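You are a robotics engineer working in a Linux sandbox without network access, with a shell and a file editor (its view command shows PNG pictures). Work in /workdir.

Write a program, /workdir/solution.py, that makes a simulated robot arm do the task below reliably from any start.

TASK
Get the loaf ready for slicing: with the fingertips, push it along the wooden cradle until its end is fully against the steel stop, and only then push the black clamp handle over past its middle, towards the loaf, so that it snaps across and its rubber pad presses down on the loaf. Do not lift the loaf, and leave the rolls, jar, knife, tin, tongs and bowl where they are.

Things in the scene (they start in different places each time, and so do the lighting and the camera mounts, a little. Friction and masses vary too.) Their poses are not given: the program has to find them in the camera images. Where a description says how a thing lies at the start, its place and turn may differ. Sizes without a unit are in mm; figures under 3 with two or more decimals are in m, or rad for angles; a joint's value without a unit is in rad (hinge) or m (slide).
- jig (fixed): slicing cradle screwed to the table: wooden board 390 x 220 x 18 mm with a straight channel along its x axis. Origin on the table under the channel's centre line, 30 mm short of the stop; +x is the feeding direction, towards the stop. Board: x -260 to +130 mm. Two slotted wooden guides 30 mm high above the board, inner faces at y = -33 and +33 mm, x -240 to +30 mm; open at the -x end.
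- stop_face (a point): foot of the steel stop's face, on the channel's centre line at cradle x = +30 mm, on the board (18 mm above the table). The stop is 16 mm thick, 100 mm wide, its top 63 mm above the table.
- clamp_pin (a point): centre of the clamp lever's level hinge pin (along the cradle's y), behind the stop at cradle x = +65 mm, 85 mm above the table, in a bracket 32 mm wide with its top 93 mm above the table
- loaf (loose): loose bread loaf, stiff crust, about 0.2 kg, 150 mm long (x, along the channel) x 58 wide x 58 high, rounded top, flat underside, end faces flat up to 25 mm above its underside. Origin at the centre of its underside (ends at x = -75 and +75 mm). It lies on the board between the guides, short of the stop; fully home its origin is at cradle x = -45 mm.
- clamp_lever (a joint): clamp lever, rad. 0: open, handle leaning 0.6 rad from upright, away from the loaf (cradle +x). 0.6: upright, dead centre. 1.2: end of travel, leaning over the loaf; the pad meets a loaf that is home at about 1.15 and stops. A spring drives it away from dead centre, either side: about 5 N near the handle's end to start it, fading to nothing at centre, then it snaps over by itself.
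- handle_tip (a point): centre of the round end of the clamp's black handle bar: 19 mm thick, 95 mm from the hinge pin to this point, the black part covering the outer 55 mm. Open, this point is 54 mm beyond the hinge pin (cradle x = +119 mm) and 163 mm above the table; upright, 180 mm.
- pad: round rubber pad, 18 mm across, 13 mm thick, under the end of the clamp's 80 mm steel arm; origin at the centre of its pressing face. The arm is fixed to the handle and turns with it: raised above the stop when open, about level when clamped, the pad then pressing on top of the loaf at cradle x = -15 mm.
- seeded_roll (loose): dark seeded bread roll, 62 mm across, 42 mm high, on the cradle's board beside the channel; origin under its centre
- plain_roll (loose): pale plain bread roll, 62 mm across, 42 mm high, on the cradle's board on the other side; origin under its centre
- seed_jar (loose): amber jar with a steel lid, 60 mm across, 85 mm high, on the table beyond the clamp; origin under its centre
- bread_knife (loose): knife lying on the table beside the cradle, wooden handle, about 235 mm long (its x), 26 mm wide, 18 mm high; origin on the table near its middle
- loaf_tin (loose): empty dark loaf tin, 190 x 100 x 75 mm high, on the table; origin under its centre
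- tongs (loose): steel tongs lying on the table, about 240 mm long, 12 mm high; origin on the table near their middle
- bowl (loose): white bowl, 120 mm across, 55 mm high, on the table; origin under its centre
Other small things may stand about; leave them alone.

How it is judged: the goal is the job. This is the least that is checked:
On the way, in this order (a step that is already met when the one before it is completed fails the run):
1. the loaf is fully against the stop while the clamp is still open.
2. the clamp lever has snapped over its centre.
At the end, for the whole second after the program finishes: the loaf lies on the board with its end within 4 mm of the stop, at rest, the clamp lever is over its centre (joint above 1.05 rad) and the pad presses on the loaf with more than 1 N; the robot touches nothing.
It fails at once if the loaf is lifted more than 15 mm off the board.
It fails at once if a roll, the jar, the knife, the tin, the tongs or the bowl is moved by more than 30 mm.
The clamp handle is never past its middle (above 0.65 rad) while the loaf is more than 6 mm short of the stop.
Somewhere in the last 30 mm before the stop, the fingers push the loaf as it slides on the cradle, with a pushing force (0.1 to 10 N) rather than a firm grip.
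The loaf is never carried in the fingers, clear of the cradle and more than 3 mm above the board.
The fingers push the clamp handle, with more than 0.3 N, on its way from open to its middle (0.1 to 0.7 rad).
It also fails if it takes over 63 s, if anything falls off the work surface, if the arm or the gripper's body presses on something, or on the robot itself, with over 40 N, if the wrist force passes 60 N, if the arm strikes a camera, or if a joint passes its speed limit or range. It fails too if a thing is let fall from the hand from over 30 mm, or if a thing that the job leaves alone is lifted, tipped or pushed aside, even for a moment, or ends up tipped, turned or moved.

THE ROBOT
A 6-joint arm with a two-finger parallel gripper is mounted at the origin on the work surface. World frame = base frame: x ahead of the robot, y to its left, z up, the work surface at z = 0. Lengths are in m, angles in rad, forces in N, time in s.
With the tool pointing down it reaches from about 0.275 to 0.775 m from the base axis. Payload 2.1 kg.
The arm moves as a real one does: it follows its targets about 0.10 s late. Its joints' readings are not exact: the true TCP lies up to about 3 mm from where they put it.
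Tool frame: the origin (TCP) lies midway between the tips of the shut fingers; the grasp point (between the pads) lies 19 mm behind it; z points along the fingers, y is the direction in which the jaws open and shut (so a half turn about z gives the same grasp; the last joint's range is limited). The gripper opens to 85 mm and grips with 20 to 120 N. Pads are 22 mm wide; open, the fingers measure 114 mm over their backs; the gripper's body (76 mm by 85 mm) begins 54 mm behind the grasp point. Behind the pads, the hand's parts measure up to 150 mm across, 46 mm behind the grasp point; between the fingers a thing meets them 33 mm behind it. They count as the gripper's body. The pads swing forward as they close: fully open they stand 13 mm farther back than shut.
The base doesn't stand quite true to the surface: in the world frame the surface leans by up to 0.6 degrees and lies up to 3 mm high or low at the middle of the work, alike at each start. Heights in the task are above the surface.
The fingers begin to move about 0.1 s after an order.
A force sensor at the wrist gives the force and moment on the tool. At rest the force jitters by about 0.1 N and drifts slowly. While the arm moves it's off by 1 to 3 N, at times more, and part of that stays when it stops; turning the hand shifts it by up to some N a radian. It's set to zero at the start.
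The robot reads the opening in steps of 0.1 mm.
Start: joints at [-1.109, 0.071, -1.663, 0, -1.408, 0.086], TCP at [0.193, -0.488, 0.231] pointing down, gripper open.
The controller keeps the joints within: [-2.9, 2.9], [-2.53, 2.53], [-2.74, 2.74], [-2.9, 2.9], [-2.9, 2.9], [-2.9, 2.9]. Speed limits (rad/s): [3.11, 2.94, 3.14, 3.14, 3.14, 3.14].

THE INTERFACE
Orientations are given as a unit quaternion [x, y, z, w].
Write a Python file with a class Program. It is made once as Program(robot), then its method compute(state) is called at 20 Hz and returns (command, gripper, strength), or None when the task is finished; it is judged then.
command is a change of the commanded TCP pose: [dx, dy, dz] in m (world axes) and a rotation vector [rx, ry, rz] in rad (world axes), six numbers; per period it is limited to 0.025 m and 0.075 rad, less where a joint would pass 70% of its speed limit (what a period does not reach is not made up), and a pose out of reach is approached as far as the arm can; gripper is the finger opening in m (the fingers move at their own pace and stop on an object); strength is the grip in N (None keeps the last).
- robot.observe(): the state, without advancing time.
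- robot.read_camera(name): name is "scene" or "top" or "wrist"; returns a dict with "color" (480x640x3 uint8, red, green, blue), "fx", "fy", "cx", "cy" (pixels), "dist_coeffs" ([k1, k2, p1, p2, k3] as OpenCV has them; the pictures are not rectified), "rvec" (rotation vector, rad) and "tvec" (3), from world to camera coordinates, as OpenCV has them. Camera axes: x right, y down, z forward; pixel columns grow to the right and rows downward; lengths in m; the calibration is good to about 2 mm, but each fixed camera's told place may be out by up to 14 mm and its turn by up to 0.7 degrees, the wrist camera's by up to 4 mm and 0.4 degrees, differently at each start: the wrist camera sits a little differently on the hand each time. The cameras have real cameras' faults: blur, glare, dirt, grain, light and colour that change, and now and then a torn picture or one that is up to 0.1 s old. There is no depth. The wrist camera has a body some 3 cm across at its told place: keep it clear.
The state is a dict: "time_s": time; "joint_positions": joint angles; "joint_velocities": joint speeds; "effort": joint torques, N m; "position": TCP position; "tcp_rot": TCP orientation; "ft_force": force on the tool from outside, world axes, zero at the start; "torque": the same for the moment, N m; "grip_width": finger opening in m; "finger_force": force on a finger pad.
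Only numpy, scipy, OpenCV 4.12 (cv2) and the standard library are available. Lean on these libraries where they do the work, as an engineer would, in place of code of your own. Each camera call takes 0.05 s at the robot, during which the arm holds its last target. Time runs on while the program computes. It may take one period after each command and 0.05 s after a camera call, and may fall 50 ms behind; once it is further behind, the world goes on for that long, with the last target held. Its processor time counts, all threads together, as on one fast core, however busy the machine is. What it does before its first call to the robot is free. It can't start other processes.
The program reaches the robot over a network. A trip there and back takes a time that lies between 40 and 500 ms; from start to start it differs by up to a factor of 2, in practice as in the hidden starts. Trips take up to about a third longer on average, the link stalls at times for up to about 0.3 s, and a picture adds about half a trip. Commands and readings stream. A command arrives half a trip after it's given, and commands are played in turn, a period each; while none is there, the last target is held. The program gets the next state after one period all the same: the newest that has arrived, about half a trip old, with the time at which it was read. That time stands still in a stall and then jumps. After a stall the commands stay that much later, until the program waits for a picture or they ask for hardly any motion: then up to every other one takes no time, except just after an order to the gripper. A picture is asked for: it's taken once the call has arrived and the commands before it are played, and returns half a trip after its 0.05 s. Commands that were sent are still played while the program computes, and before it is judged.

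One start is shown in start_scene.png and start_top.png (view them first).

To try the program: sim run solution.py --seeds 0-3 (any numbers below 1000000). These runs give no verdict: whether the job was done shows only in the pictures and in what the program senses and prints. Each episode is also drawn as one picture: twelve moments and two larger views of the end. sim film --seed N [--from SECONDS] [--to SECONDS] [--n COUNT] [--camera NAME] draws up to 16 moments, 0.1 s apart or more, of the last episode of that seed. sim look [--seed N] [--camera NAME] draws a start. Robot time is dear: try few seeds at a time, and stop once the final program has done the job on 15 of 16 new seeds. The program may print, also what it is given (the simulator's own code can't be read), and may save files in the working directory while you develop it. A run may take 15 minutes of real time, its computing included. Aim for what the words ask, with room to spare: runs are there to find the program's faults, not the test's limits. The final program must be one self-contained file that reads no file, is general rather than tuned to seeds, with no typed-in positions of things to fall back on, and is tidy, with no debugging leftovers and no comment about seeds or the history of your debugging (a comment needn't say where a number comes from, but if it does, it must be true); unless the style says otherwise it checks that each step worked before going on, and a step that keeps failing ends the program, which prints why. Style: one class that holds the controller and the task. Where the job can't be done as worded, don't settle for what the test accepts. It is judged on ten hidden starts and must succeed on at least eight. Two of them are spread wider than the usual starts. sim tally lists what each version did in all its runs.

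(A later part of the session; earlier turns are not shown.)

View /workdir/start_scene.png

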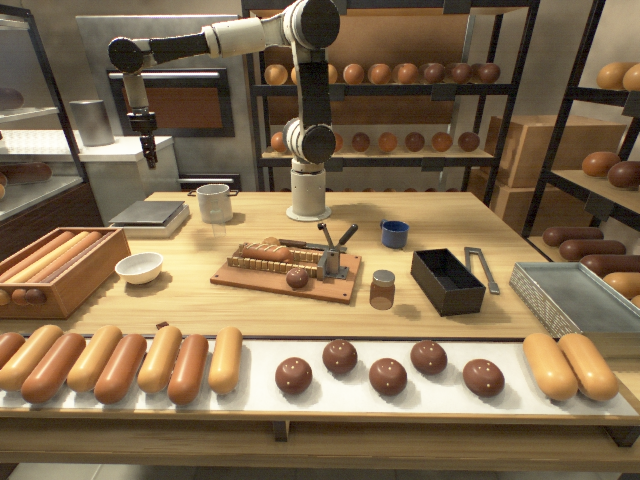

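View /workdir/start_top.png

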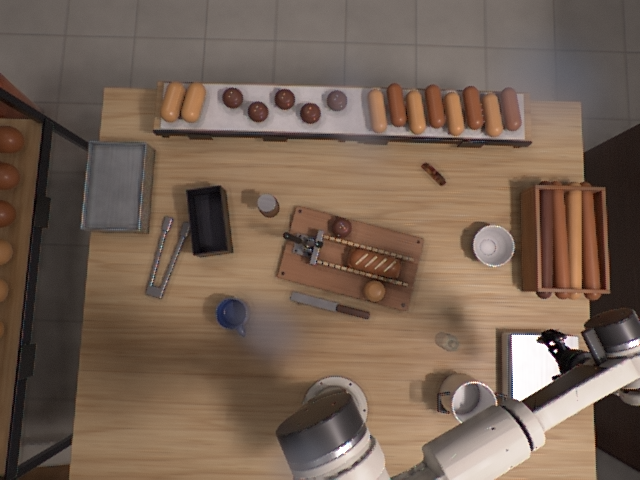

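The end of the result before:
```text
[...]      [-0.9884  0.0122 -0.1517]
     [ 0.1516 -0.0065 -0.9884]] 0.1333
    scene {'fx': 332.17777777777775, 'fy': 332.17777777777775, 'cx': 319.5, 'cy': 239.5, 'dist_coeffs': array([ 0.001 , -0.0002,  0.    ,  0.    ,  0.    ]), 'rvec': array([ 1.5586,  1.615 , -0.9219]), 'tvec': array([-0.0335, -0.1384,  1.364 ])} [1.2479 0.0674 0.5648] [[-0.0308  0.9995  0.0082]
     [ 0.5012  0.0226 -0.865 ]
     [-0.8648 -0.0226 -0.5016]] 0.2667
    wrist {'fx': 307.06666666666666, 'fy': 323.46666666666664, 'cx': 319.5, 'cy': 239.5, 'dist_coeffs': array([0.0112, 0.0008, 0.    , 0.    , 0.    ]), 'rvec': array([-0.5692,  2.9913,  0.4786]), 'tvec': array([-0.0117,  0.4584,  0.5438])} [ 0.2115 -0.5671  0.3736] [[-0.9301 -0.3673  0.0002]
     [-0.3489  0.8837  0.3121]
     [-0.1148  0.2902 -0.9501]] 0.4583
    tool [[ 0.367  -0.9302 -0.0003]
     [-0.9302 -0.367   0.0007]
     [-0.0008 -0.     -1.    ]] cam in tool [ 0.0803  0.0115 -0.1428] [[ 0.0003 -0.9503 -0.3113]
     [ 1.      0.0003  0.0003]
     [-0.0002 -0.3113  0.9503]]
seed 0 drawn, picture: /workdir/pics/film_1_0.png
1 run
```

```bash
cd /workdir; cat > dev/coarse.py <<'E'
import cv2,numpy as np,time
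from scipy.spatial.transform import Rotation as R
def project(c,P):
    K=np.array([[c['fx'],0,c['cx']],[0,c['fy'],c['cy']],[0,0,1]])
    P=np.asarray(P,float)
    return cv2.projectPoints(P.reshape(-1,3),c['rvec'],c['tvec'],K,c['dist_coeffs'])[0].reshape(P.shape[:-1]+(2,))
def find(c,show=False):
    res=0.004
    xs=np.arange(0.1,0.95,res); ys=np.arange(-0.55,0.55,res)
    X,Y=np.meshgrid(xs,ys)
    uv=project(c,np.dstack([X,Y,X*0+0.018])).astype(np.float32)
    im=cv2.remap(cv2.GaussianBlur(c['color'],(0,0),0.8),uv,None,cv2.INTER_LINEAR,borderMode=cv2.BORDER_REPLICATE)
    L=np.log(im.astype(np.float32)+10)
    f=L[...,0]-L[...,1]-0.5*L[...,1]
    gx=cv2.Sobel(f,cv2.CV_32F,1,0)/8; gy=cv2.Sobel(f,cv2.CV_32F,0,1)/8
    n=np.hypot(gx,gy)+0.03; gx/=n; gy/=n
    best=[]
    for yaw in np.radians(np.arange(0,180,2.)):
        a=np.array([np.cos(yaw),np.sin(yaw)]); b=np.array([-a[1],a[0]])
        S=[]
        for nrm,t,d,h in ((a,b,.195,.11),(-a,b,.195,.11),(b,a,.11,.195),(-b,a,.11,.195)):
            k=np.zeros((117,117),np.float32)
            p=np.rint((nrm*d+np.linspace(-h,h,60)[:,None]*t)/res).astype(int)+58
            np.add.at(k,(p[:,1],p[:,0]),1/60)
            S.append(np.maximum(cv2.filter2D(-(gx*np.float32(nrm[0])+gy*np.float32(nrm[1])),-1,k,borderType=cv2.BORDER_CONSTANT),0))
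        s=np.prod(S,0)**.25
        i=np.unravel_index(s.argmax(),s.shape); best.append((s[i],X[i],Y[i],np.degrees(yaw)))
    best=np.array(best); b=best[best[:,0].argmax()]
    far=best[np.abs((best[:,3]-b[3]+90)%180-90)>10]
    return b,far[:,0].max()
if __name__=='__main__':
    np.set_printoptions(precision=3,suppress=True)
    c={'fx': 432.11, 'fy': 431.57, 'cx': 324.15, 'cy': 239.79, 'dist_coeffs': np.array([-0.0562,  0.0644,  0.0006,  0.0008, -0.0208]), 'rvec': np.array([ 2.1312, -2.1584,  0.1696]), 'tvec': np.array([0.0386, 0.5054, 1.1841])}
    for f in [f'pics/look_{i}.png' for i in range(1,9)]+['start_top.png']:
        c['color']=cv2.imread(f)[...,::-1].copy(); t=time.process_time(); print(find(c),time.process_time()-t)
E
python3 dev/coarse.py
```

```text
(array([ 0.532,  0.548, -0.122, 70.   ]), np.float64(0.3147922158241272)) 1.2620794999999998
(array([  0.742,   0.544,  -0.078, 108.   ]), np.float64(0.3345096707344055)) 1.289166657
(array([ 0.604,  0.516, -0.002, 72.   ]), np.float64(0.287767231464386)) 1.273040688
(array([ 0.648,  0.56 , -0.186, 92.   ]), np.float64(0.4116894006729126)) 1.204015042
(array([ 0.571,  0.452, -0.034, 78.   ]), np.float64(0.30769938230514526)) 1.2541074819999993
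(array([ 0.706,  0.608,  0.026, 98.   ]), np.float64(0.2612714469432831)) 1.2269718409999992
(array([ 0.604,  0.552, -0.01 , 84.   ]), np.float64(0.33447524905204773)) 1.1906395409999995
(array([ 0.687,  0.512, -0.182, 74.   ]), np.float64(0.32294049859046936)) 1.1813922239999997
(array([ 0.68 ,  0.46 , -0.038, 74.   ]), np.float64(0.291749507188797)) 1.1749959939999997
```

```bash
cd /workdir; { sed -n '1,/^if __name__/p' dev/coarse.py | head -n -1; cat <<'E'
import pickle,os
class Program:
    def __init__(s, robot):
        s.r=robot; s.g=s.run(); s.w=0.0
    def compute(s,st):
        s.st=st
        return next(s.g,None)
    def move(s,p,yaw,v=0.25):
        rot=R.from_euler('z',yaw)*R.from_euler('x',np.pi)
        dp=np.array(p)-s.p; dr=(rot*s.q.inv()).as_rotvec()
        n=int(max(np.linalg.norm(dp)/v,np.linalg.norm(dr)/0.9,0.3)*20*1.5)
        for d in np.diff((1-np.cos(np.linspace(0,np.pi,n+1)))/2):
            yield np.r_[dp*d,dr*d],s.w,None
        s.p=np.array(p); s.q=rot
        for i in range(8): yield np.zeros(6),s.w,None
        print(s.st['time_s'],s.st['position']-s.p,s.st['joint_positions'].round(2),s.st['ft_force'].round(2))
    def run(s):
        s.p=s.st['position'].copy(); s.q=R.from_quat(s.st['tcp_rot'])
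        D={n:s.r.read_camera(n) for n in('top','scene')}
        b,_=find(D['top']); print(b,_); D['b']=b
        yaw=np.radians(b[3]); a=np.array([np.cos(yaw),np.sin(yaw),0]); l=np.array([-a[1],a[0],0]); c=np.array([b[1],b[2],0])
        up=np.array([0,0,1.])
        yield from s.move(c+up*.25+l*0.0,yaw-np.pi/2)
        D['A']=s.r.read_camera('wrist'); D['stA']=s.st
        yield from s.move(c+up*.25+a*0.02,yaw-np.pi)
        D['B']=s.r.read_camera('wrist'); D['stB']=s.st
        pickle.dump(D,open('data/d%d.pkl'%len(os.listdir('data')),'wb'))
E
} > dev/collect.py; sim run dev/collect.py --seeds 0-3; ls data
cat > dev/show.py <<'E'
import pickle,glob,cv2,numpy as np
ims=[]
for f in sorted(glob.glob('data/d*.pkl')):
    D=pickle.load(open(f,'rb')); ims.append(np.vstack([D[k]['color'] for k in 'AB']))
cv2.imwrite('/tmp/m.png',np.hstack(ims[:3])[...,::-1])
E
python3 dev/show.py
```

View /tmp/m.png

```text
seed 0: ran (9.6 s, 1.18 s of it while the program computed)
  peaks (forces smoothed over 0.04 s; joint_speed as a share of its limit): {'wrist_N': 0.31, 'joint_speed': 0.3}
  printed:
    [ 0.52983427  0.548      -0.122      70.        ] 0.31581956148147583
    4.9167 [-7.39031885e-05 -3.46473908e-04  3.85179658e-04] [-0.14  0.17 -1.52 -0.   -1.45  0.21] [-2.14 -0.18 -0.05]
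    8.0917 [ 7.71715395e-05 -2.03969189e-04  4.08860795e-04] [-0.1   0.18 -1.51 -0.   -1.46  1.82] [ 1.64 -0.61 -0.01]
seed 1: ran (9.71 s, 1.11 s of it while the program computed)
  peaks (forces smoothed over 0.04 s; joint_speed as a share of its limit): {'wrist_N': 0.3, 'joint_speed': 0.3}
  printed:
    [ 7.22684801e-01  5.32000000e-01 -5.40000000e-02  1.08000000e+02] 0.3469265401363373
    5.0583 [-5.34722290e-05 -4.04403446e-04  4.02459344e-04] [-0.02  0.09 -1.6   0.   -1.45 -0.33] [0.55 2.53 0.48]
    8.2333 [ 6.69163543e-05 -1.28760358e-04  4.06521448e-04] [ 0.02  0.07 -1.63 -0.   -1.45  1.28] [ 0.27  0.06 -0.03]
seed 2: ran (10.1 s, 1.07 s of it while the program computed)
  peaks (forces smoothed over 0.04 s; joint_speed as a share of its limit): {'wrist_N': 0.27, 'joint_speed': 0.3}
  printed:
    [5.68756163e-01 5.24000000e-01 2.00000000e-03 7.40000000e+01] 0.2721637785434723
    5.4333 [-3.55067907e-05 -3.70826497e-04  4.06233367e-04] [ 0.09  0.06 -1.64 -0.   -1.44  0.37] [-0.06  0.4   0.2 ]
    8.6 [ 6.44024002e-05 -2.02328829e-04  4.22557260e-04] [ 0.13  0.08 -1.62 -0.   -1.45  1.98] [-0.2  -0.61 -0.01]
seed 3: ran (9.28 s, 1.06 s of it while the program computed)
  peaks (forces smoothed over 0.04 s; joint_speed as a share of its limit): {'wrist_N': 0.34, 'joint_speed': 0.3}
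  printed:
    [ 0.57332635  0.544      -0.17       94.        ] 0.39735642075538635
    4.5583 [-0.00012457 -0.00038721  0.0003775 ] [-0.22  0.19 -1.49  0.   -1.46 -0.29] [-1.08 -0.1  -0.53]
    7.7333 [ 7.42869188e-05 -1.14271762e-04  4.10992686e-04] [-0.19  0.17 -1.52 -0.   -1.45  1.31] [ 0.1  -0.53 -0.38]
seed 0 drawn, picture: /workdir/pics/film_5_0.png
seed 1 drawn, picture: /workdir/pics/film_5_1.png
seed 2 drawn, picture: /workdir/pics/film_5_2.png
seed 3 drawn, picture: /workdir/pics/film_5_3.png
4 run
d0.pkl
d1.pkl
d2.pkl
d3.pkl
```

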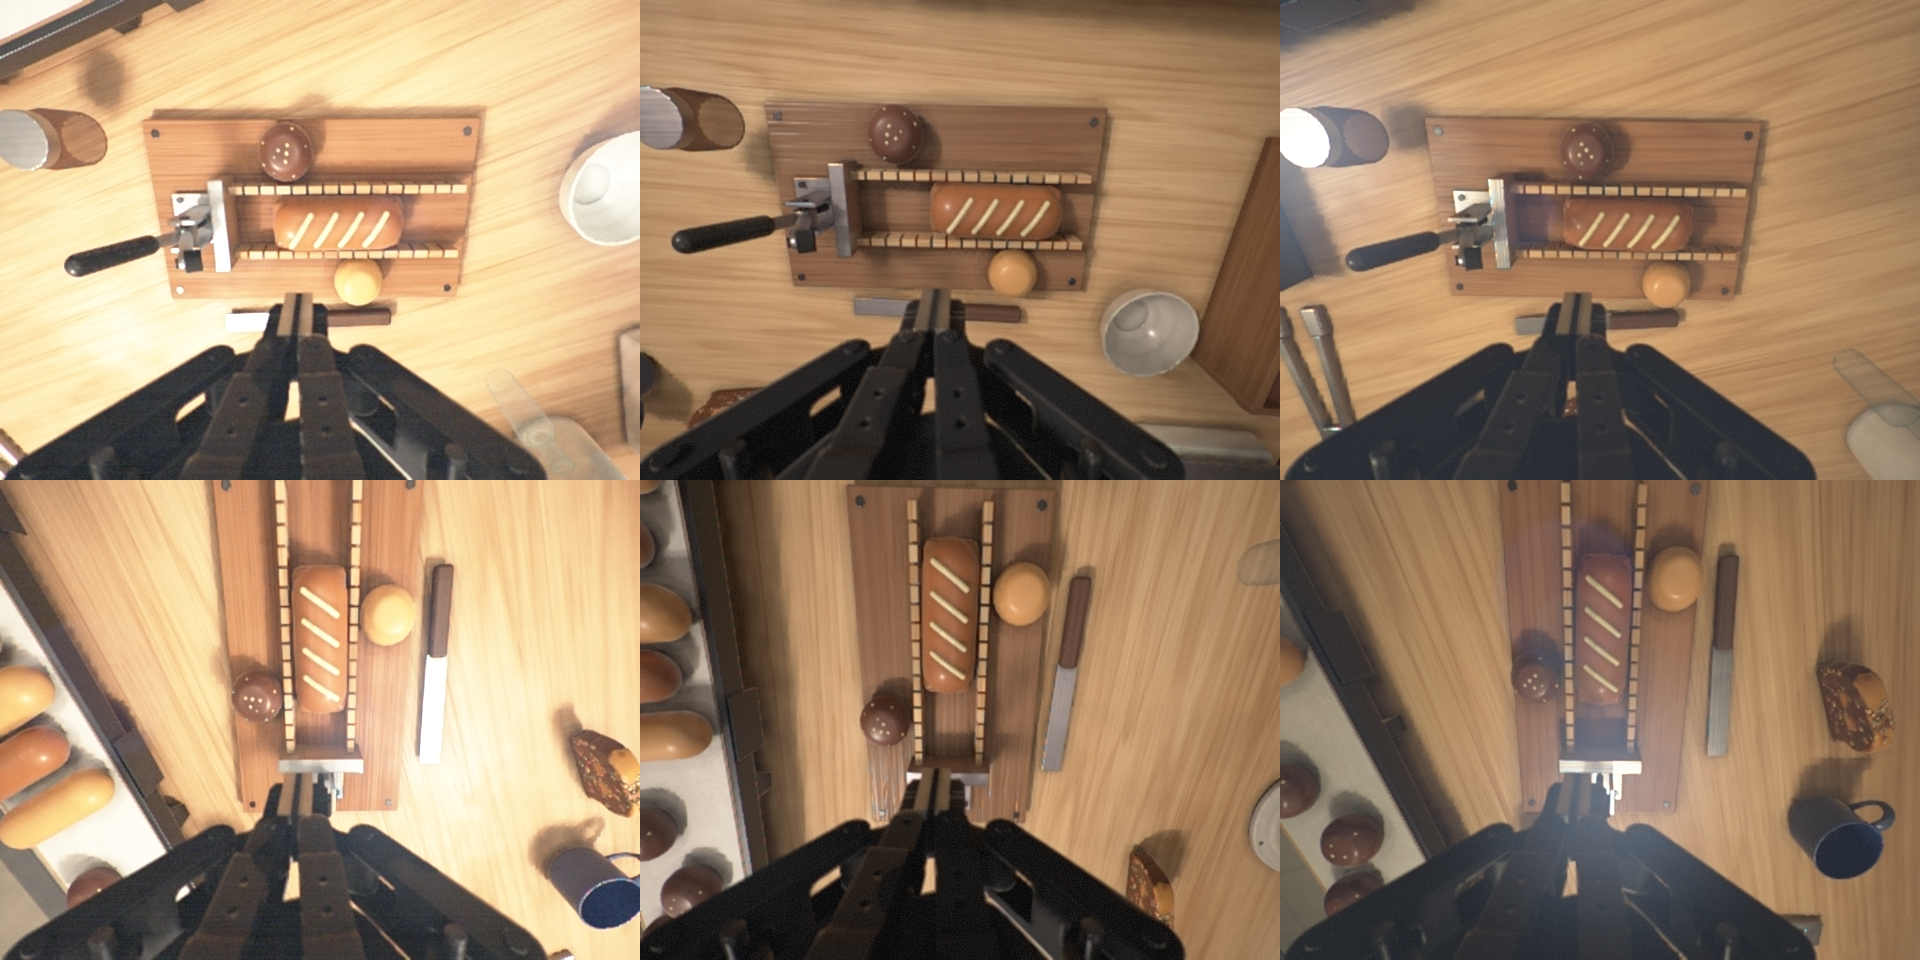

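```bash
cd /workdir; cat > dev/feat.py <<'E'
import pickle,glob,cv2,numpy as np
from coarse import *
rows=[]
for f in sorted(glob.glob('data/d*.pkl')):
    D=pickle.load(open(f,'rb')); c=D['A']; b,o=find(c); print(b,o,D['b'])
    yaw=np.radians(b[3]); a=np.array([np.cos(yaw),np.sin(yaw),0]); l=np.array([-a[1],a[0],0]); o=np.array([b[1],b[2],0])+a*.065
    X,Y=np.meshgrid(np.arange(-.3,.2,.0008),np.arange(.15,-.15,-.0008))
    uv=project(c,o+X[...,None]*a+Y[...,None]*l+[0,0,.018]).astype(np.float32)
    im=cv2.remap(c['color'],uv,None,cv2.INTER_LINEAR)
    L=np.log(cv2.GaussianBlur(im,(0,0),1).astype(np.float32)+10)
    g=lambda f:cv2.cvtColor(np.clip((f-np.percentile(f,3))/(np.percentile(f,99)-np.percentile(f,3))*255,0,255).astype(np.uint8),cv2.COLOR_GRAY2RGB)
    rows.append(np.hstack([im,g(L[...,0]-L[...,1]),g(L[...,0]-1.5*L[...,1])]))
cv2.imwrite('/tmp/m.png',np.vstack(rows)[...,::-1])
E
python3 dev/feat.py
```

View /tmp/m.png

```text
[ 0.59812278  0.536      -0.126      70.        ] 0.25986403226852417 [ 0.52983427  0.548      -0.122      70.        ]
[ 0.59665781  0.544      -0.154      94.        ] 0.22137698531150818 [ 0.57332635  0.544      -0.17       94.        ]
[5.32789528e-01 5.12000000e-01 2.00000000e-03 7.40000000e+01] 0.2515842616558075 [5.68756163e-01 5.24000000e-01 2.00000000e-03 7.40000000e+01]
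[ 6.64346397e-01  5.40000000e-01 -7.40000000e-02  1.08000000e+02] 0.2520500123500824 [ 7.22684801e-01  5.32000000e-01 -5.40000000e-02  1.08000000e+02]
```

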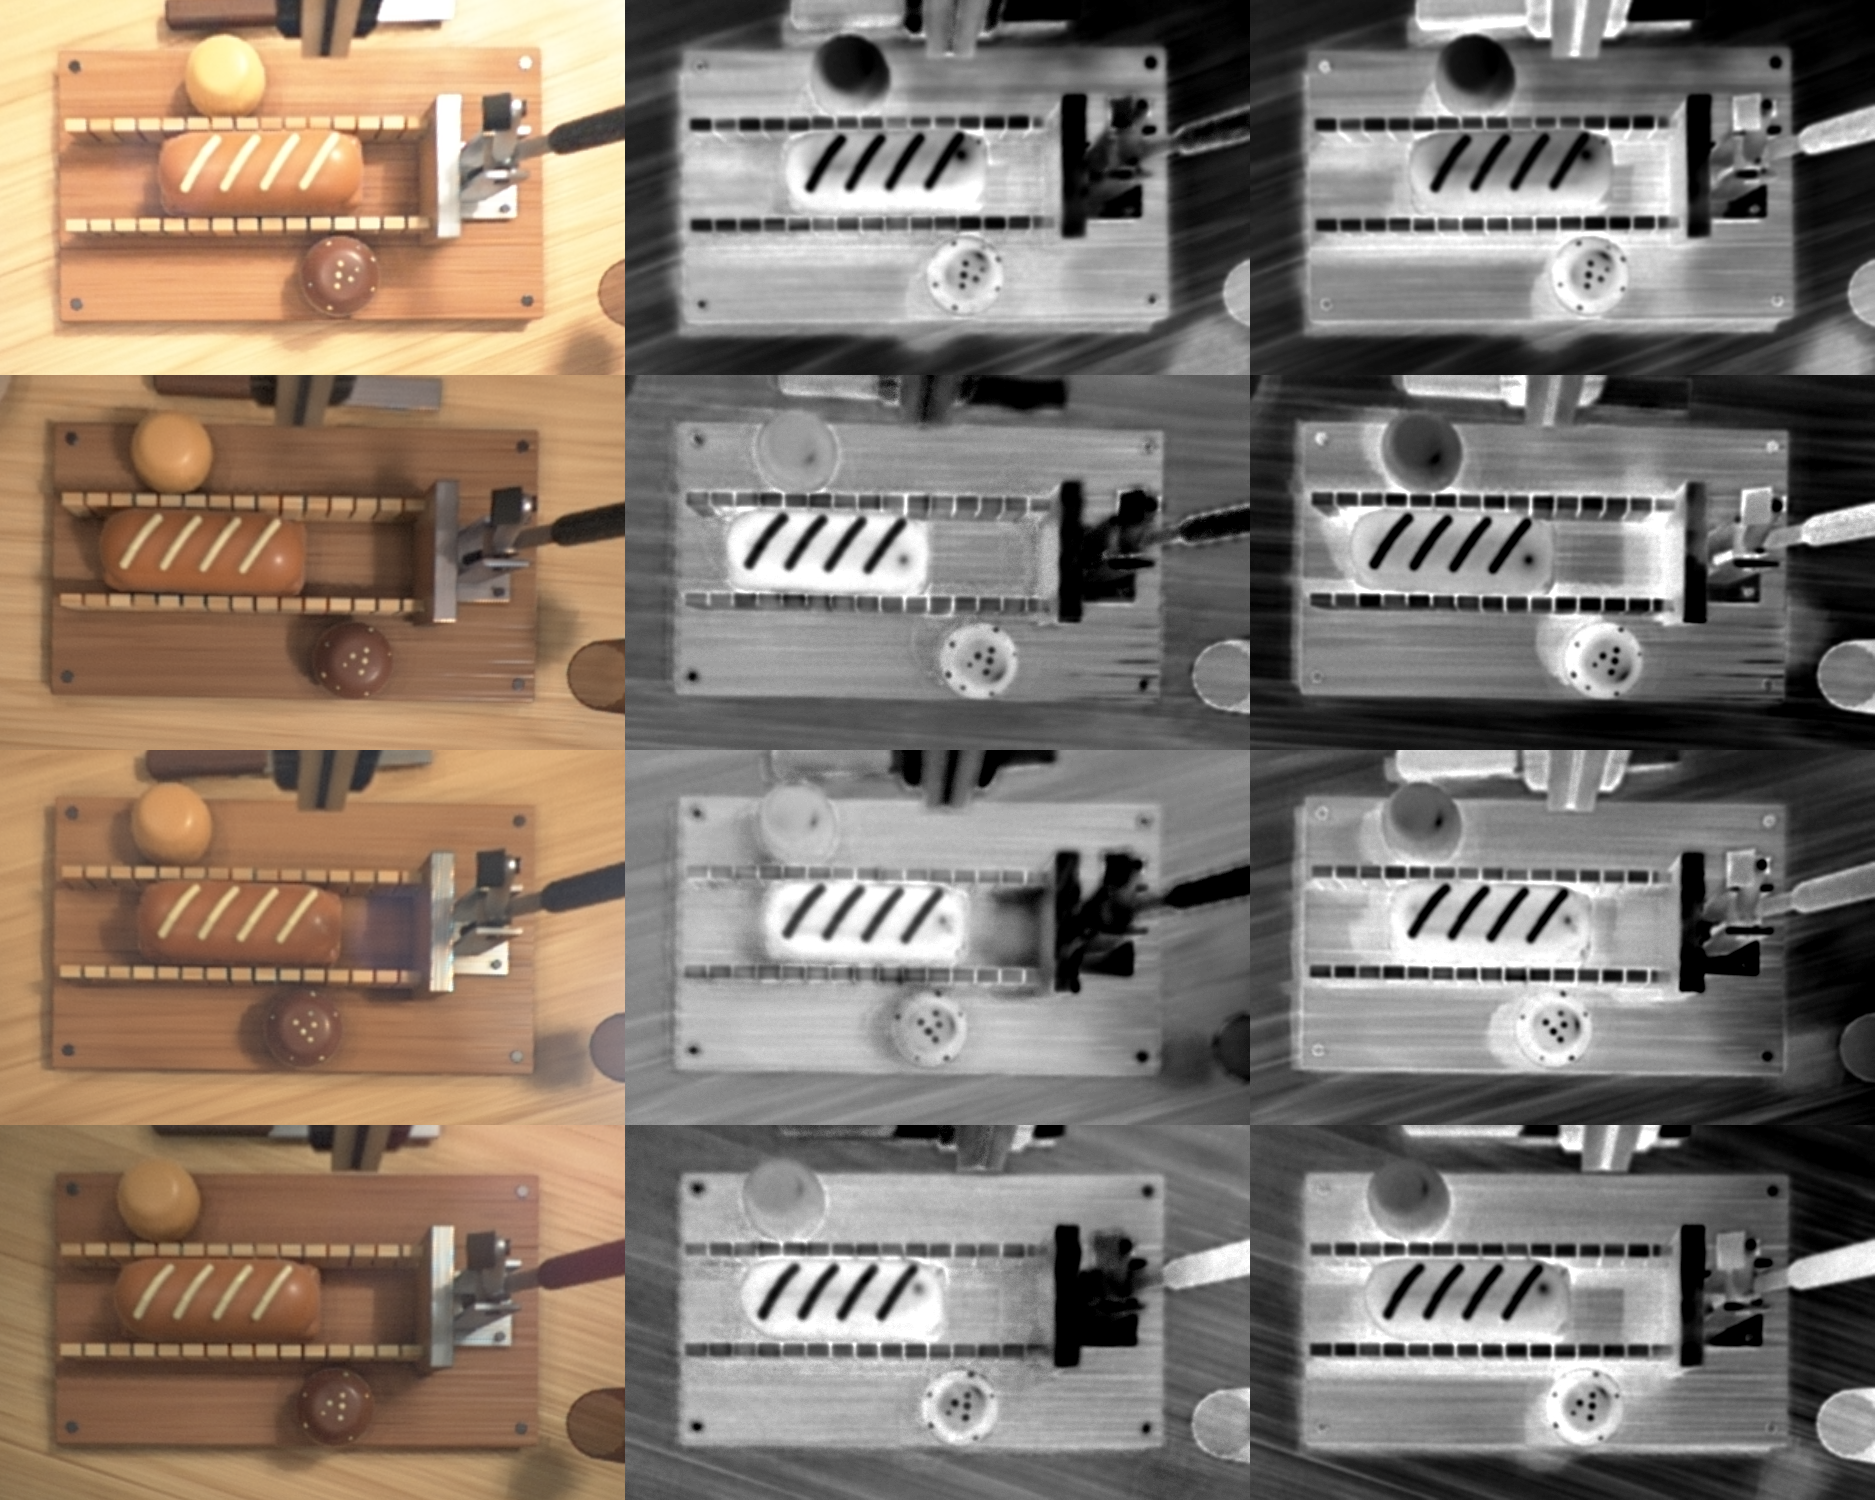

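```bash
cd /workdir; cat > solution.py <<'E'
"""Push the loaf along the slicing cradle to its stop, then snap the clamp over it.

The top camera finds the cradle roughly. The wrist camera, held above it, then measures
the cradle, the loaf and the lever, and is brought back there to check each step.
Lengths are in m, angles in rad, forces in N. Points are in the cradle's frame unless
they are called world points.
"""
import cv2
import numpy as np
from scipy.ndimage import gaussian_filter1d
from scipy.optimize import least_squares
from scipy.spatial.transform import Rotation

# The cradle, the loaf and the clamp.
BOARD_X, BOARD_HALF_WIDTH, BOARD_TOP = (-0.260, 0.130), 0.110, 0.018
BOARD_MIDDLE = sum(BOARD_X) / 2
GUIDE_X, GUIDE_Y, GUIDE_TOP = (-0.240, 0.030), (0.033, 0.041), 0.048
STOP_X, STOP_HALF_WIDTH, STOP_TOP = (0.030, 0.046), 0.050, 0.063
LOAF_HALF_LENGTH, LOAF_TOP, LOAF_HOME = 0.075, 0.076, -0.045
SCORE_X = np.array([-0.042, -0.014, 0.014, 0.042])  # pale cuts in the loaf's crust
SCORE_SLANT = 0.62                                  # their run along x per unit of y
PIN = np.array([0.065, 0.0, 0.085])
HANDLE_LENGTH, HANDLE_RADIUS, DEAD_CENTRE = 0.095, 0.0095, 0.6

# The hand and its motions.
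PERIOD = 0.05
PAD_HALF_WIDTH = 0.011
SURVEY_HEIGHT, TRAVEL_HEIGHT = 0.25, 0.23
PUSH_HEIGHT = BOARD_TOP + 0.012
HANDLE_OVERLAP = 0.016      # how far the fingertips reach below the handle's tip
HANDLE_OPENING = 0.008      # slightly parted fingers give the round handle a wider face
PUSHED_OVER = 0.85          # lever angle to which the fingers follow the handle
TRAVEL_SPEED, NEAR_SPEED, PUSH_SPEED, CREEP_SPEED, TURN_SPEED = 0.30, 0.08, 0.03, 0.004, 0.9
STOP_FORCE, BLOCKED_FORCE, HANDLE_FORCE_LIMIT = 6.0, 10.0, 20.0
HOME_MARGIN = 0.012         # the stop is felt for this far either side of where it was seen

# Checks.
HOME_TOLERANCE = 0.004
LEVER_OPEN, LEVER_CLAMPED = 0.2, 1.0
ATTEMPTS, LOOKS = 3, 6


class Program:
    def __init__(self, robot):
        self.robot = robot
        self.state = None
        self.fresh = True           # whether the state is newer than the one before it
        self.target = None          # commanded TCP position, world
        self.target_rot = None
        self.opening = 0.0
        self.cradle = None          # world x, y and yaw of the cradle's frame
        self.loaf_x = None
        self.lever = None
        self.steps = self.task()

    def compute(self, state):
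        self.fresh = self.state is None or state["time_s"] > self.state["time_s"]
        self.state = state
        try:
            command = next(self.steps, None)
        except RuntimeError as reason:
            print(f"Giving up: {reason}.")
            return None
        return None if command is None else (command, self.opening, None)

    # ------------------------------------------------------------------ the task

    def task(self):
        self.target = np.array(self.state["position"], float)
        self.target_rot = Rotation.from_quat(self.state["tcp_rot"])
        self.locate_cradle()
        yield from self.survey()
        if self.lever > LEVER_OPEN:
            raise RuntimeError("the clamp is not open at the start")

        for _ in range(ATTEMPTS):
            felt_stop = yield from self.push_loaf()
            yield from self.survey()
            if felt_stop and self.loaf_is_home():
                break
        else:
            raise RuntimeError("the loaf does not reach the stop")

        for _ in range(ATTEMPTS):
            yield from self.push_handle()
            yield from self.survey()
            if not self.loaf_is_home():
                raise RuntimeError("the loaf has moved off the stop")
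            if self.lever > LEVER_CLAMPED:
                print("The loaf is against the stop and clamped.")
                return
            if self.lever > DEAD_CENTRE:
                raise RuntimeError("the lever is over its centre but the pad is not down")
        raise RuntimeError("the lever does not snap over")

    def loaf_is_home(self):
        return abs(self.loaf_x - LOAF_HOME) < HOME_TOLERANCE

    def survey(self):
        """Measure cradle, loaf and lever from above, until two pictures agree."""
        spot = self.to_world(self.cradle, [BOARD_MIDDLE + 0.03, 0, SURVEY_HEIGHT])
        yaw = self.nearest_half_turn(self.cradle[2] + np.pi / 2, np.arctan2(spot[1], spot[0]))
        # Standing back towards the base keeps the fingers from hiding the board.
        spot -= 0.03 * np.array([np.cos(yaw), np.sin(yaw), 0])
        yield from self.move(spot, TRAVEL_SPEED, yaw)
        yield from self.settle()
        agreement = np.array([0.002, 0.002, 0.01, 0.002, 0.1])
        seen = []
        for _ in range(LOOKS):
            yield from self.hold(0.15)
            view = self.measure(self.robot.read_camera("wrist"))
            if view is None:
                continue
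            for earlier in seen:
                if np.all(np.abs(view - earlier) < agreement):
                    *self.cradle, self.loaf_x, self.lever = (view + earlier) / 2
                    print(f"{self.state['time_s']:.1f} s: loaf {1000 * (LOAF_HOME - self.loaf_x):.1f}"
                          f" mm short of the stop, lever at {self.lever:.2f} rad")
                    return
            seen.append(view)
        raise RuntimeError("the wrist camera gives no clear view of cradle, loaf and handle")

    def push_loaf(self):
        """Slide the loaf along the channel; tell whether the stop was felt."""
        behind = LOAF_HALF_LENGTH + PAD_HALF_WIDTH
        touch, home = self.loaf_x - behind, LOAF_HOME - behind
        # Come down well behind the loaf, but over the board if there is room.
        start = np.clip(BOARD_X[0] + PAD_HALF_WIDTH, touch - 0.035, touch - 0.012)

        def at(x, z=PUSH_HEIGHT):
            return self.to_world(self.cradle, [x, 0, z])

        self.opening = 0.0
        yield from self.move(at(start, TRAVEL_HEIGHT), TRAVEL_SPEED, self.pushing_yaw())
        yield from self.move(at(start, LOAF_TOP + 0.02), TRAVEL_SPEED)
        yield from self.settle()
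        felt_stop = False
        blocked = yield from self.feel([at(start)], 1.5 * PUSH_SPEED, BLOCKED_FORCE)
        if not blocked:
            blocked = yield from self.feel([at(home - HOME_MARGIN)], PUSH_SPEED, BLOCKED_FORCE)
            if not blocked:
                felt_stop = yield from self.feel([at(home + HOME_MARGIN)], CREEP_SPEED, STOP_FORCE)
            yield from self.move(self.target + at(-0.012) - at(0), NEAR_SPEED)
        if not felt_stop:
            print("The fingers were blocked on the way." if blocked else "The stop was not felt.")
        yield from self.rise()
        return felt_stop

    def push_handle(self):
        """Follow the handle's tip along its arc, from behind, to well past dead centre."""
        reach = np.array([HANDLE_RADIUS + PAD_HALF_WIDTH, 0, -HANDLE_OVERLAP])
        arc = self.handle_point(np.linspace(0, PUSHED_OVER, 18), HANDLE_LENGTH) + reach
        start = self.to_world(self.cradle, arc[0] + [0.02, 0, 0])
        self.opening = HANDLE_OPENING
        yield from self.move([*start[:2], TRAVEL_HEIGHT], TRAVEL_SPEED, self.pushing_yaw())
        yield from self.settle()
        blocked = yield from self.feel([start], 1.5 * PUSH_SPEED, BLOCKED_FORCE)
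        if not blocked:
            blocked = yield from self.feel(self.to_world(self.cradle, arc), PUSH_SPEED,
                                           HANDLE_FORCE_LIMIT)
            # Leave the way the fingers came, in case the handle is still leaning on them.
            yield from self.move(start if blocked else self.target + 0.2 * (start - self.target),
                                 NEAR_SPEED)
        if blocked:
            print("The fingers were blocked at the handle.")
        yield from self.rise()

    def pushing_yaw(self):
        """Hand yaw with the jaws across the channel, within the last joint's range."""
        bearing = np.arctan2(self.cradle[1], self.cradle[0])
        return self.nearest_half_turn(self.cradle[2], bearing - np.pi / 3)

    # ------------------------------------------------------------------ motion

    def step(self, position, rotation=None):
        """The command that takes the commanded pose to the given world pose."""
        rotation = self.target_rot if rotation is None else rotation
        command = np.r_[position - self.target, (rotation * self.target_rot.inv()).as_rotvec()]
        self.target, self.target_rot = np.array(position), rotation
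        return command

    def hold(self, seconds):
        for _ in range(round(seconds / PERIOD)):
            yield np.zeros(6)

    def move(self, goal, speed, yaw=None):
        """Go smoothly along a straight line to a world point, the tool pointing down."""
        origin, origin_rot = self.target, self.target_rot
        shift, turn = np.asarray(goal) - origin, np.zeros(3)
        if yaw is not None:
            turn = (Rotation.from_euler("xz", [np.pi, yaw]) * origin_rot.inv()).as_rotvec()
        seconds = np.pi / 2 * max(np.linalg.norm(shift) / speed,
                                  np.linalg.norm(turn) / TURN_SPEED, 0.2)
        phase = np.linspace(0, np.pi, int(np.ceil(seconds / PERIOD)) + 1)[1:]
        for share in (1 - np.cos(phase)) / 2:
            yield self.step(origin + share * shift, Rotation.from_rotvec(share * turn) * origin_rot)

    def rise(self):
        yield from self.move([*self.target[:2], TRAVEL_HEIGHT], TRAVEL_SPEED)

    def settle(self):
        """Wait until the arm stands at the commanded pose."""
        for _ in range(round(3.0 / PERIOD)):
            off = np.linalg.norm(self.state["position"] - self.target)
            turned = (Rotation.from_quat(self.state["tcp_rot"]) * self.target_rot.inv()).magnitude()
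            if off < 0.002 and turned < 0.01 and np.abs(self.state["joint_velocities"]).max() < 0.02:
                return
            yield np.zeros(6)
        raise RuntimeError("the arm does not reach its target")

    def feel(self, path, speed, force_limit):
        """Follow world points; stop and return True once the force against the motion has
        risen by the limit. The hand waits whenever the readings stall."""
        unloaded = np.array(self.state["ft_force"])
        for goal in path:
            origin = self.target
            length = np.linalg.norm(goal - origin)
            for point in np.linspace(origin, goal, int(np.ceil(length / speed / PERIOD)) + 1)[1:]:
                while not self.fresh:
                    yield np.zeros(6)
                if (unloaded - self.state["ft_force"]) @ (goal - origin) > force_limit * length:
                    return True
                yield self.step(point)
        yield from self.settle()
        return False

    # ------------------------------------------------------------------ geometry

    @staticmethod
    def to_world(cradle, points):
        x, y, yaw = cradle
        return np.asarray(points) @ Rotation.from_euler("z", yaw).as_matrix().T + [x, y, 0]

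    @staticmethod
    def nearest_half_turn(angle, reference):
        return angle + np.pi * np.round((reference - angle) / np.pi)

    @staticmethod
    def handle_point(lever, radius):
        """Points on the handle's axis; lever angles and radii broadcast together."""
        lean = DEAD_CENTRE - lever
        x, z = radius * np.sin(lean), radius * np.cos(lean)
        return PIN + np.stack([x, np.zeros_like(x), z], axis=-1)

    @staticmethod
    def grid(xs, ys, z):
        """Level grid of points, with rows along y and columns along x."""
        x, y = np.meshgrid(xs, ys)
        return np.dstack([x, y, np.full_like(x, z)])

    # ------------------------------------------------------------------ vision

    @staticmethod
    def sample(picture, image, world_points):
        """An image's values where an array of world points appears in the picture."""
        matrix = np.array([[picture["fx"], 0, picture["cx"]],
                           [0, picture["fy"], picture["cy"]], [0, 0, 1.0]])
        pixels = cv2.projectPoints(world_points.reshape(-1, 3), picture["rvec"], picture["tvec"],
                                   matrix, picture["dist_coeffs"])[0]
        pixels = pixels.reshape(len(world_points), -1, 2).astype(np.float32)
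        values = cv2.remap(image, pixels, None, cv2.INTER_LINEAR, borderMode=cv2.BORDER_REPLICATE)
        return values.reshape(world_points.shape[:-1])

    @staticmethod
    def log_channels(picture):
        """Logarithms of red, green and blue, whose contrasts depend little on the light."""
        smooth = cv2.GaussianBlur(picture["color"].astype(np.float32), (0, 0), 0.8)
        return cv2.split(np.log(smooth + 10))

    def paleness(self, picture):
        """Low on the red-brown board and crust, high on table, guides, steel and scores."""
        red, green, _ = self.log_channels(picture)
        return 1.5 * green - red

    def locate_cradle(self):
        """Search the arm's reach for the board; the grey steel marks its clamp end."""
        for name in ("top", "top", "scene", "top", "scene"):
            picture = self.robot.read_camera(name)
            score, middle, yaw = self.find_board(picture, (0.52, 0.0), (0.28, 0.42),
                                                 np.radians(np.arange(0, 180, 3)))
            if score < 0.4:
                continue
            red, _, blue = self.log_channels(picture)
            clamp = self.grid(np.linspace(STOP_X[0], 0.09, 12), np.linspace(-0.03, 0.03, 12), 0.05)
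            options = [self.cradle_from_board(middle, turn) for turn in (yaw, yaw + np.pi)]
            self.cradle = min(options, key=lambda cradle: self.sample(
                picture, red - blue, self.to_world(cradle, clamp)).mean())
            return
        raise RuntimeError("the cradle cannot be found")

    def cradle_from_board(self, middle, yaw):
        return np.r_[self.to_world([*middle, yaw], [-BOARD_MIDDLE, 0, 0])[:2], yaw]

    def find_board(self, picture, centre, spread, yaws):
        """Best match of the board's outline near a world point: score (0 to 1), middle, yaw."""
        cell, margin = 0.004, 58
        xs, ys = (c + cell * np.arange(-n, n + 1)
                  for c, n in zip(centre, np.rint(np.divide(spread, cell)) + margin))
        plan = self.sample(picture, self.paleness(picture), self.grid(xs, ys, BOARD_TOP))
        slope = np.dstack([cv2.Sobel(plan, -1, 1, 0), cv2.Sobel(plan, -1, 0, 1)]) / 8
        slope /= np.linalg.norm(slope, axis=2, keepdims=True) + 0.03
        half_sizes = (np.ptp(BOARD_X) / 2, BOARD_HALF_WIDTH)
        best = (-1.0, None, None)
        for yaw in yaws:
            support = 1.0
            for side in range(4):
                angle = yaw + side * np.pi / 2
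                outward = np.float32([np.cos(angle), np.sin(angle)])
                run = np.linspace(-1, 1, 60)[:, None] * half_sizes[1 - side % 2]
                edge = half_sizes[side % 2] * outward + run * [-outward[1], outward[0]]
                columns, rows = np.rint(edge / cell).astype(int).T + margin
                template = np.zeros((2 * margin + 1,) * 2, np.float32)
                np.add.at(template, (rows, columns), 1 / len(edge))
                match = cv2.matchTemplate(slope @ outward, template, cv2.TM_CCORR)
                support = support * np.maximum(match, 0)
            _, peak, _, (column, row) = cv2.minMaxLoc(support)
            if peak ** 0.25 > best[0]:
                best = (peak ** 0.25, (xs[column + margin], ys[row + margin]), yaw)
        return best

    def measure(self, picture):
        """Cradle x, y, yaw, loaf x and lever angle in a wrist picture; None if it is unclear."""
        middle = self.to_world(self.cradle, [BOARD_MIDDLE, 0, 0])[:2]
        _, middle, yaw = self.find_board(picture, middle, (0.06, 0.06),
                                         self.cradle[2] + np.radians(np.arange(-6, 7)))
        cradle, edge_share = self.fit_cradle(picture, self.cradle_from_board(middle, yaw))
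        loaf_x, loaf_match = self.find_loaf(picture, cradle)
        lever, handle_contrast = self.find_lever(picture, cradle)
        if edge_share < 0.4 or loaf_match < 0.3 or handle_contrast < 0.15:
            return None
        return np.r_[cradle, loaf_x, lever]

    @staticmethod
    def cradle_edges():
        """Points on the cradle's upper edges and, for each, the direction to its paler side."""
        along, across = np.eye(3)[:2]
        lines = []
        for end, sign in zip(BOARD_X, (-1, 1)):
            lines.append(([end, -0.1, BOARD_TOP], [end, 0.1, BOARD_TOP], sign * along, 20))
        for face, sign in zip(STOP_X, (1, -1)):
            lines.append(([face, -0.045, STOP_TOP], [face, 0.045, STOP_TOP], sign * along, 30))
        for side in (-1, 1):
            for xs, y, z, sign in ((BOARD_X, BOARD_HALF_WIDTH, BOARD_TOP, 1),
                                   (GUIDE_X, GUIDE_Y[0], GUIDE_TOP, 1),
                                   (GUIDE_X, GUIDE_Y[1], GUIDE_TOP, -1)):
                lines.append(([xs[0] + 0.005, side * y, z], [xs[1] - 0.01, side * y, z],
                              side * sign * across, 40))
        points = np.vstack([np.linspace(a, b, count) for a, b, _, count in lines])
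        normals = np.vstack([np.tile(normal, (count, 1)) for _, _, normal, count in lines])
        return points, normals

    def fit_cradle(self, picture, cradle):
        """Refine the pose on the cradle's edges; also give the share of them that fits."""
        pale = self.paleness(picture)
        points, normals = self.cradle_edges()
        for reach in (0.009, 0.006, 0.005):
            offsets = np.arange(-reach, reach, 0.00025)
            probes = self.to_world(cradle, points[:, None] + offsets[:, None] * normals[:, None])
            rise = gaussian_filter1d(self.sample(picture, pale, probes), 3, order=1, mode="nearest")
            found = probes[np.arange(len(points)), rise.argmax(axis=1)]
            directions = self.to_world([0, 0, cradle[2]], normals)
            fit = least_squares(
                lambda pose: np.sum((self.to_world(pose, points) - found) * directions, axis=1),
                cradle, loss="cauchy", f_scale=0.0015, x_scale=[1, 1, 5], gtol=1e-12)
            cradle = fit.x
        return cradle, np.mean(np.abs(fit.fun) < 0.002)

    def find_loaf(self, picture, cradle):
        """The loaf's x from the scores in its crust, and their correlation with the pattern."""
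        cell = 0.0005
        xs = np.arange(BOARD_X[0], LOAF_HOME + LOAF_HALF_LENGTH + 0.005, cell)
        strip = self.to_world(cradle, self.grid(xs, np.arange(-0.014, 0.0141, cell), LOAF_TOP))
        crust = self.sample(picture, self.paleness(picture), strip)
        crust -= gaussian_filter1d(crust, 0.012 / cell, axis=1)
        # The pattern lies on the channel's centre line, so only its x is searched.
        patch = self.grid(np.arange(-0.062, 0.0621, cell), np.arange(-0.014, 0.0141, cell), 0)
        apart = (patch[..., 0] - SCORE_SLANT * patch[..., 1])[..., None] - SCORE_X
        pattern = np.exp(-0.5 * (apart / 0.003) ** 2).sum(axis=2).astype(np.float32)
        match = cv2.matchTemplate(crust, pattern, cv2.TM_CCOEFF_NORMED)[0]
        return xs[match.argmax()] - patch[0, 0, 0], match.max()

    def find_lever(self, picture, cradle):
        """The lever angle at which the handle is darkest against both its sides, and by how much."""
        levers = np.arange(-0.1, 1.35, 0.01)
        axis = self.handle_point(levers[:, None], np.linspace(0.05, HANDLE_LENGTH, 12))
        brightness = self.log_channels(picture)[0]
        left, middle, right = (
            self.sample(picture, brightness, self.to_world(cradle, axis + [0, y, 0]))
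            for y in (0.018, 0.0, -0.018))
        contrast = gaussian_filter1d((np.minimum(left, right) - middle).mean(axis=1), 3)
        return levers[contrast.argmax()], contrast.max()
E
cat > dev/off.py <<'E'
import sys;sys.path.insert(0,'.')
from solution import *
import pickle,glob,time
np.set_printoptions(precision=4,suppress=True)
rows=[]
for f in sorted(glob.glob('data/d*.pkl')):
    D=pickle.load(open(f,'rb'))
    class Rb:
        def read_camera(s,n): return D[n]
    p=Program(Rb()); t=time.process_time(); p.locate_cradle(); print(f,p.cradle,time.process_time()-t)
    for n in('top','scene'): print('  ',n,p.find_board(D[n],(0.52, 0.0), (0.28, 0.42),np.radians(np.arange(0, 180, 3))))
    c=D['A']; t=time.process_time(); v=p.measure(c); print('  ',v,time.process_time()-t)
    cr=v[:3]; print('  ',p.fit_cradle(c,cr),p.find_loaf(c,cr),p.find_lever(c,cr))
    cb,q=p.fit_cradle(D['B'],cr); print('   B-A',(cb-cr)*1000,q,p.find_loaf(D['B'],cb))
    r=[]
    for z in (.048,.076):
        g=p.grid(np.arange(-.27,.14,.0005),np.arange(.07,-.07,-.0005),z)
        im=np.dstack([p.sample(c,np.ascontiguousarray(c['color'][...,k]),p.to_world(cr,g)) for k in range(3)])
        px=lambda x,y:(int(round((x+.27)/.0005)),int(round((.07-y)/.0005)))
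        if z==.048:
            for y in(-.041,-.033,.033,.041): cv2.line(im,px(-.24,y),px(-.15,y),(0,255,0))
            for x in (v[3]-.075,v[3]+.075): cv2.line(im,px(x,-.03),px(x,.03),(0,255,255))
        else:
            for x in SCORE_X+v[3]: cv2.line(im,px(x-.02*SCORE_SLANT,-.02),px(x+.02*SCORE_SLANT,.02),(0,0,255))
        r.append(im)
    rows.append(np.hstack(r))
cv2.imwrite('/tmp/m.png',np.vstack(rows)[...,::-1])
E
python3 dev/off.py
```

View /tmp/m.png

```text
data/d0.pkl [ 0.5713 -0.0633  1.2043] 0.3794078060000001
   top (0.5376230714346997, (np.float64(0.548), np.float64(-0.124)), np.float64(1.2042771838760873))
   scene (0.42188473651151065, (np.float64(0.556), np.float64(-0.128)), np.float64(1.2042771838760873))
   [ 0.5567 -0.0594  1.2271 -0.0945  0.01  ] 0.1110364340000003
   (array([ 0.5567, -0.0594,  1.227 ]), np.float64(0.8470588235294118)) (np.float64(-0.09449999999999992), np.float32(0.8572403)) (np.float64(0.00999999999999994), np.float32(1.257891))
   B-A [ 2.6168  1.3296 -0.0661] 0.7970588235294118 (np.float64(-0.09449999999999992), np.float32(0.8793622))
data/d1.pkl [ 0.5406 -0.1031  1.6232] 0.3971371720000003
   top (0.5797694202421301, (np.float64(0.544), np.float64(-0.168)), np.float64(1.6231562043547265))
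   scene (0.4412676173093846, (np.float64(0.624), np.float64(-0.148)), np.float64(1.5707963267948966))
   [ 0.5399 -0.0892  1.6238 -0.1325  0.16  ] 0.11058775199999982
   (array([ 0.5399, -0.0892,  1.6238]), np.float64(0.8176470588235294)) (np.float64(-0.13249999999999995), np.float32(0.9268829)) (np.float64(0.1599999999999999), np.float32(1.6267134))
   B-A [-0.002  -0.8158  0.4349] 0.7382352941176471 (np.float64(-0.13199999999999995), np.float32(0.9207116))
data/d2.pkl [0.5408 0.0628 1.309 ] 0.3625822110000003
   top (0.5396636994649536, (np.float64(0.524), np.float64(0.0)), np.float64(1.3089969389957472))
   scene (0.48055107400344094, (np.float64(0.552), np.float64(0.008)), np.float64(1.3089969389957472))
   [ 0.5292  0.0647  1.2753 -0.105   0.18  ] 0.10831955199999932
   (array([0.5292, 0.0647, 1.2753]), np.float64(0.9088235294117647)) (np.float64(-0.10499999999999993), np.float32(0.9289177)) (np.float64(0.17999999999999985), np.float32(1.0591277))
   B-A [1.0512 3.5774 2.45  ] 0.8764705882352941 (np.float64(-0.10499999999999993), np.float32(0.9195174))
data/d3.pkl [0.5119 0.0058 1.885 ] 0.41514896300000004
   top (0.7326003564065137, (np.float64(0.532), np.float64(-0.056)), np.float64(1.8849555921538759))
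   scene (0.468184542607485, (np.float64(0.5920000000000001), np.float64(-0.068)), np.float64(1.8849555921538759))
   [ 0.5175 -0.0107  1.8771 -0.121  -0.03  ] 0.11238350300000022
   (array([ 0.5175, -0.0106,  1.8771]), np.float64(0.8470588235294118)) (np.float64(-0.12099999999999994), np.float32(0.8973053)) (np.float64(-0.03000000000000004), np.float32(0.73275477))
   B-A [ 4.8479 -0.6719  1.5992] 0.8058823529411765 (np.float64(-0.12049999999999994), np.float32(0.9120925))
```

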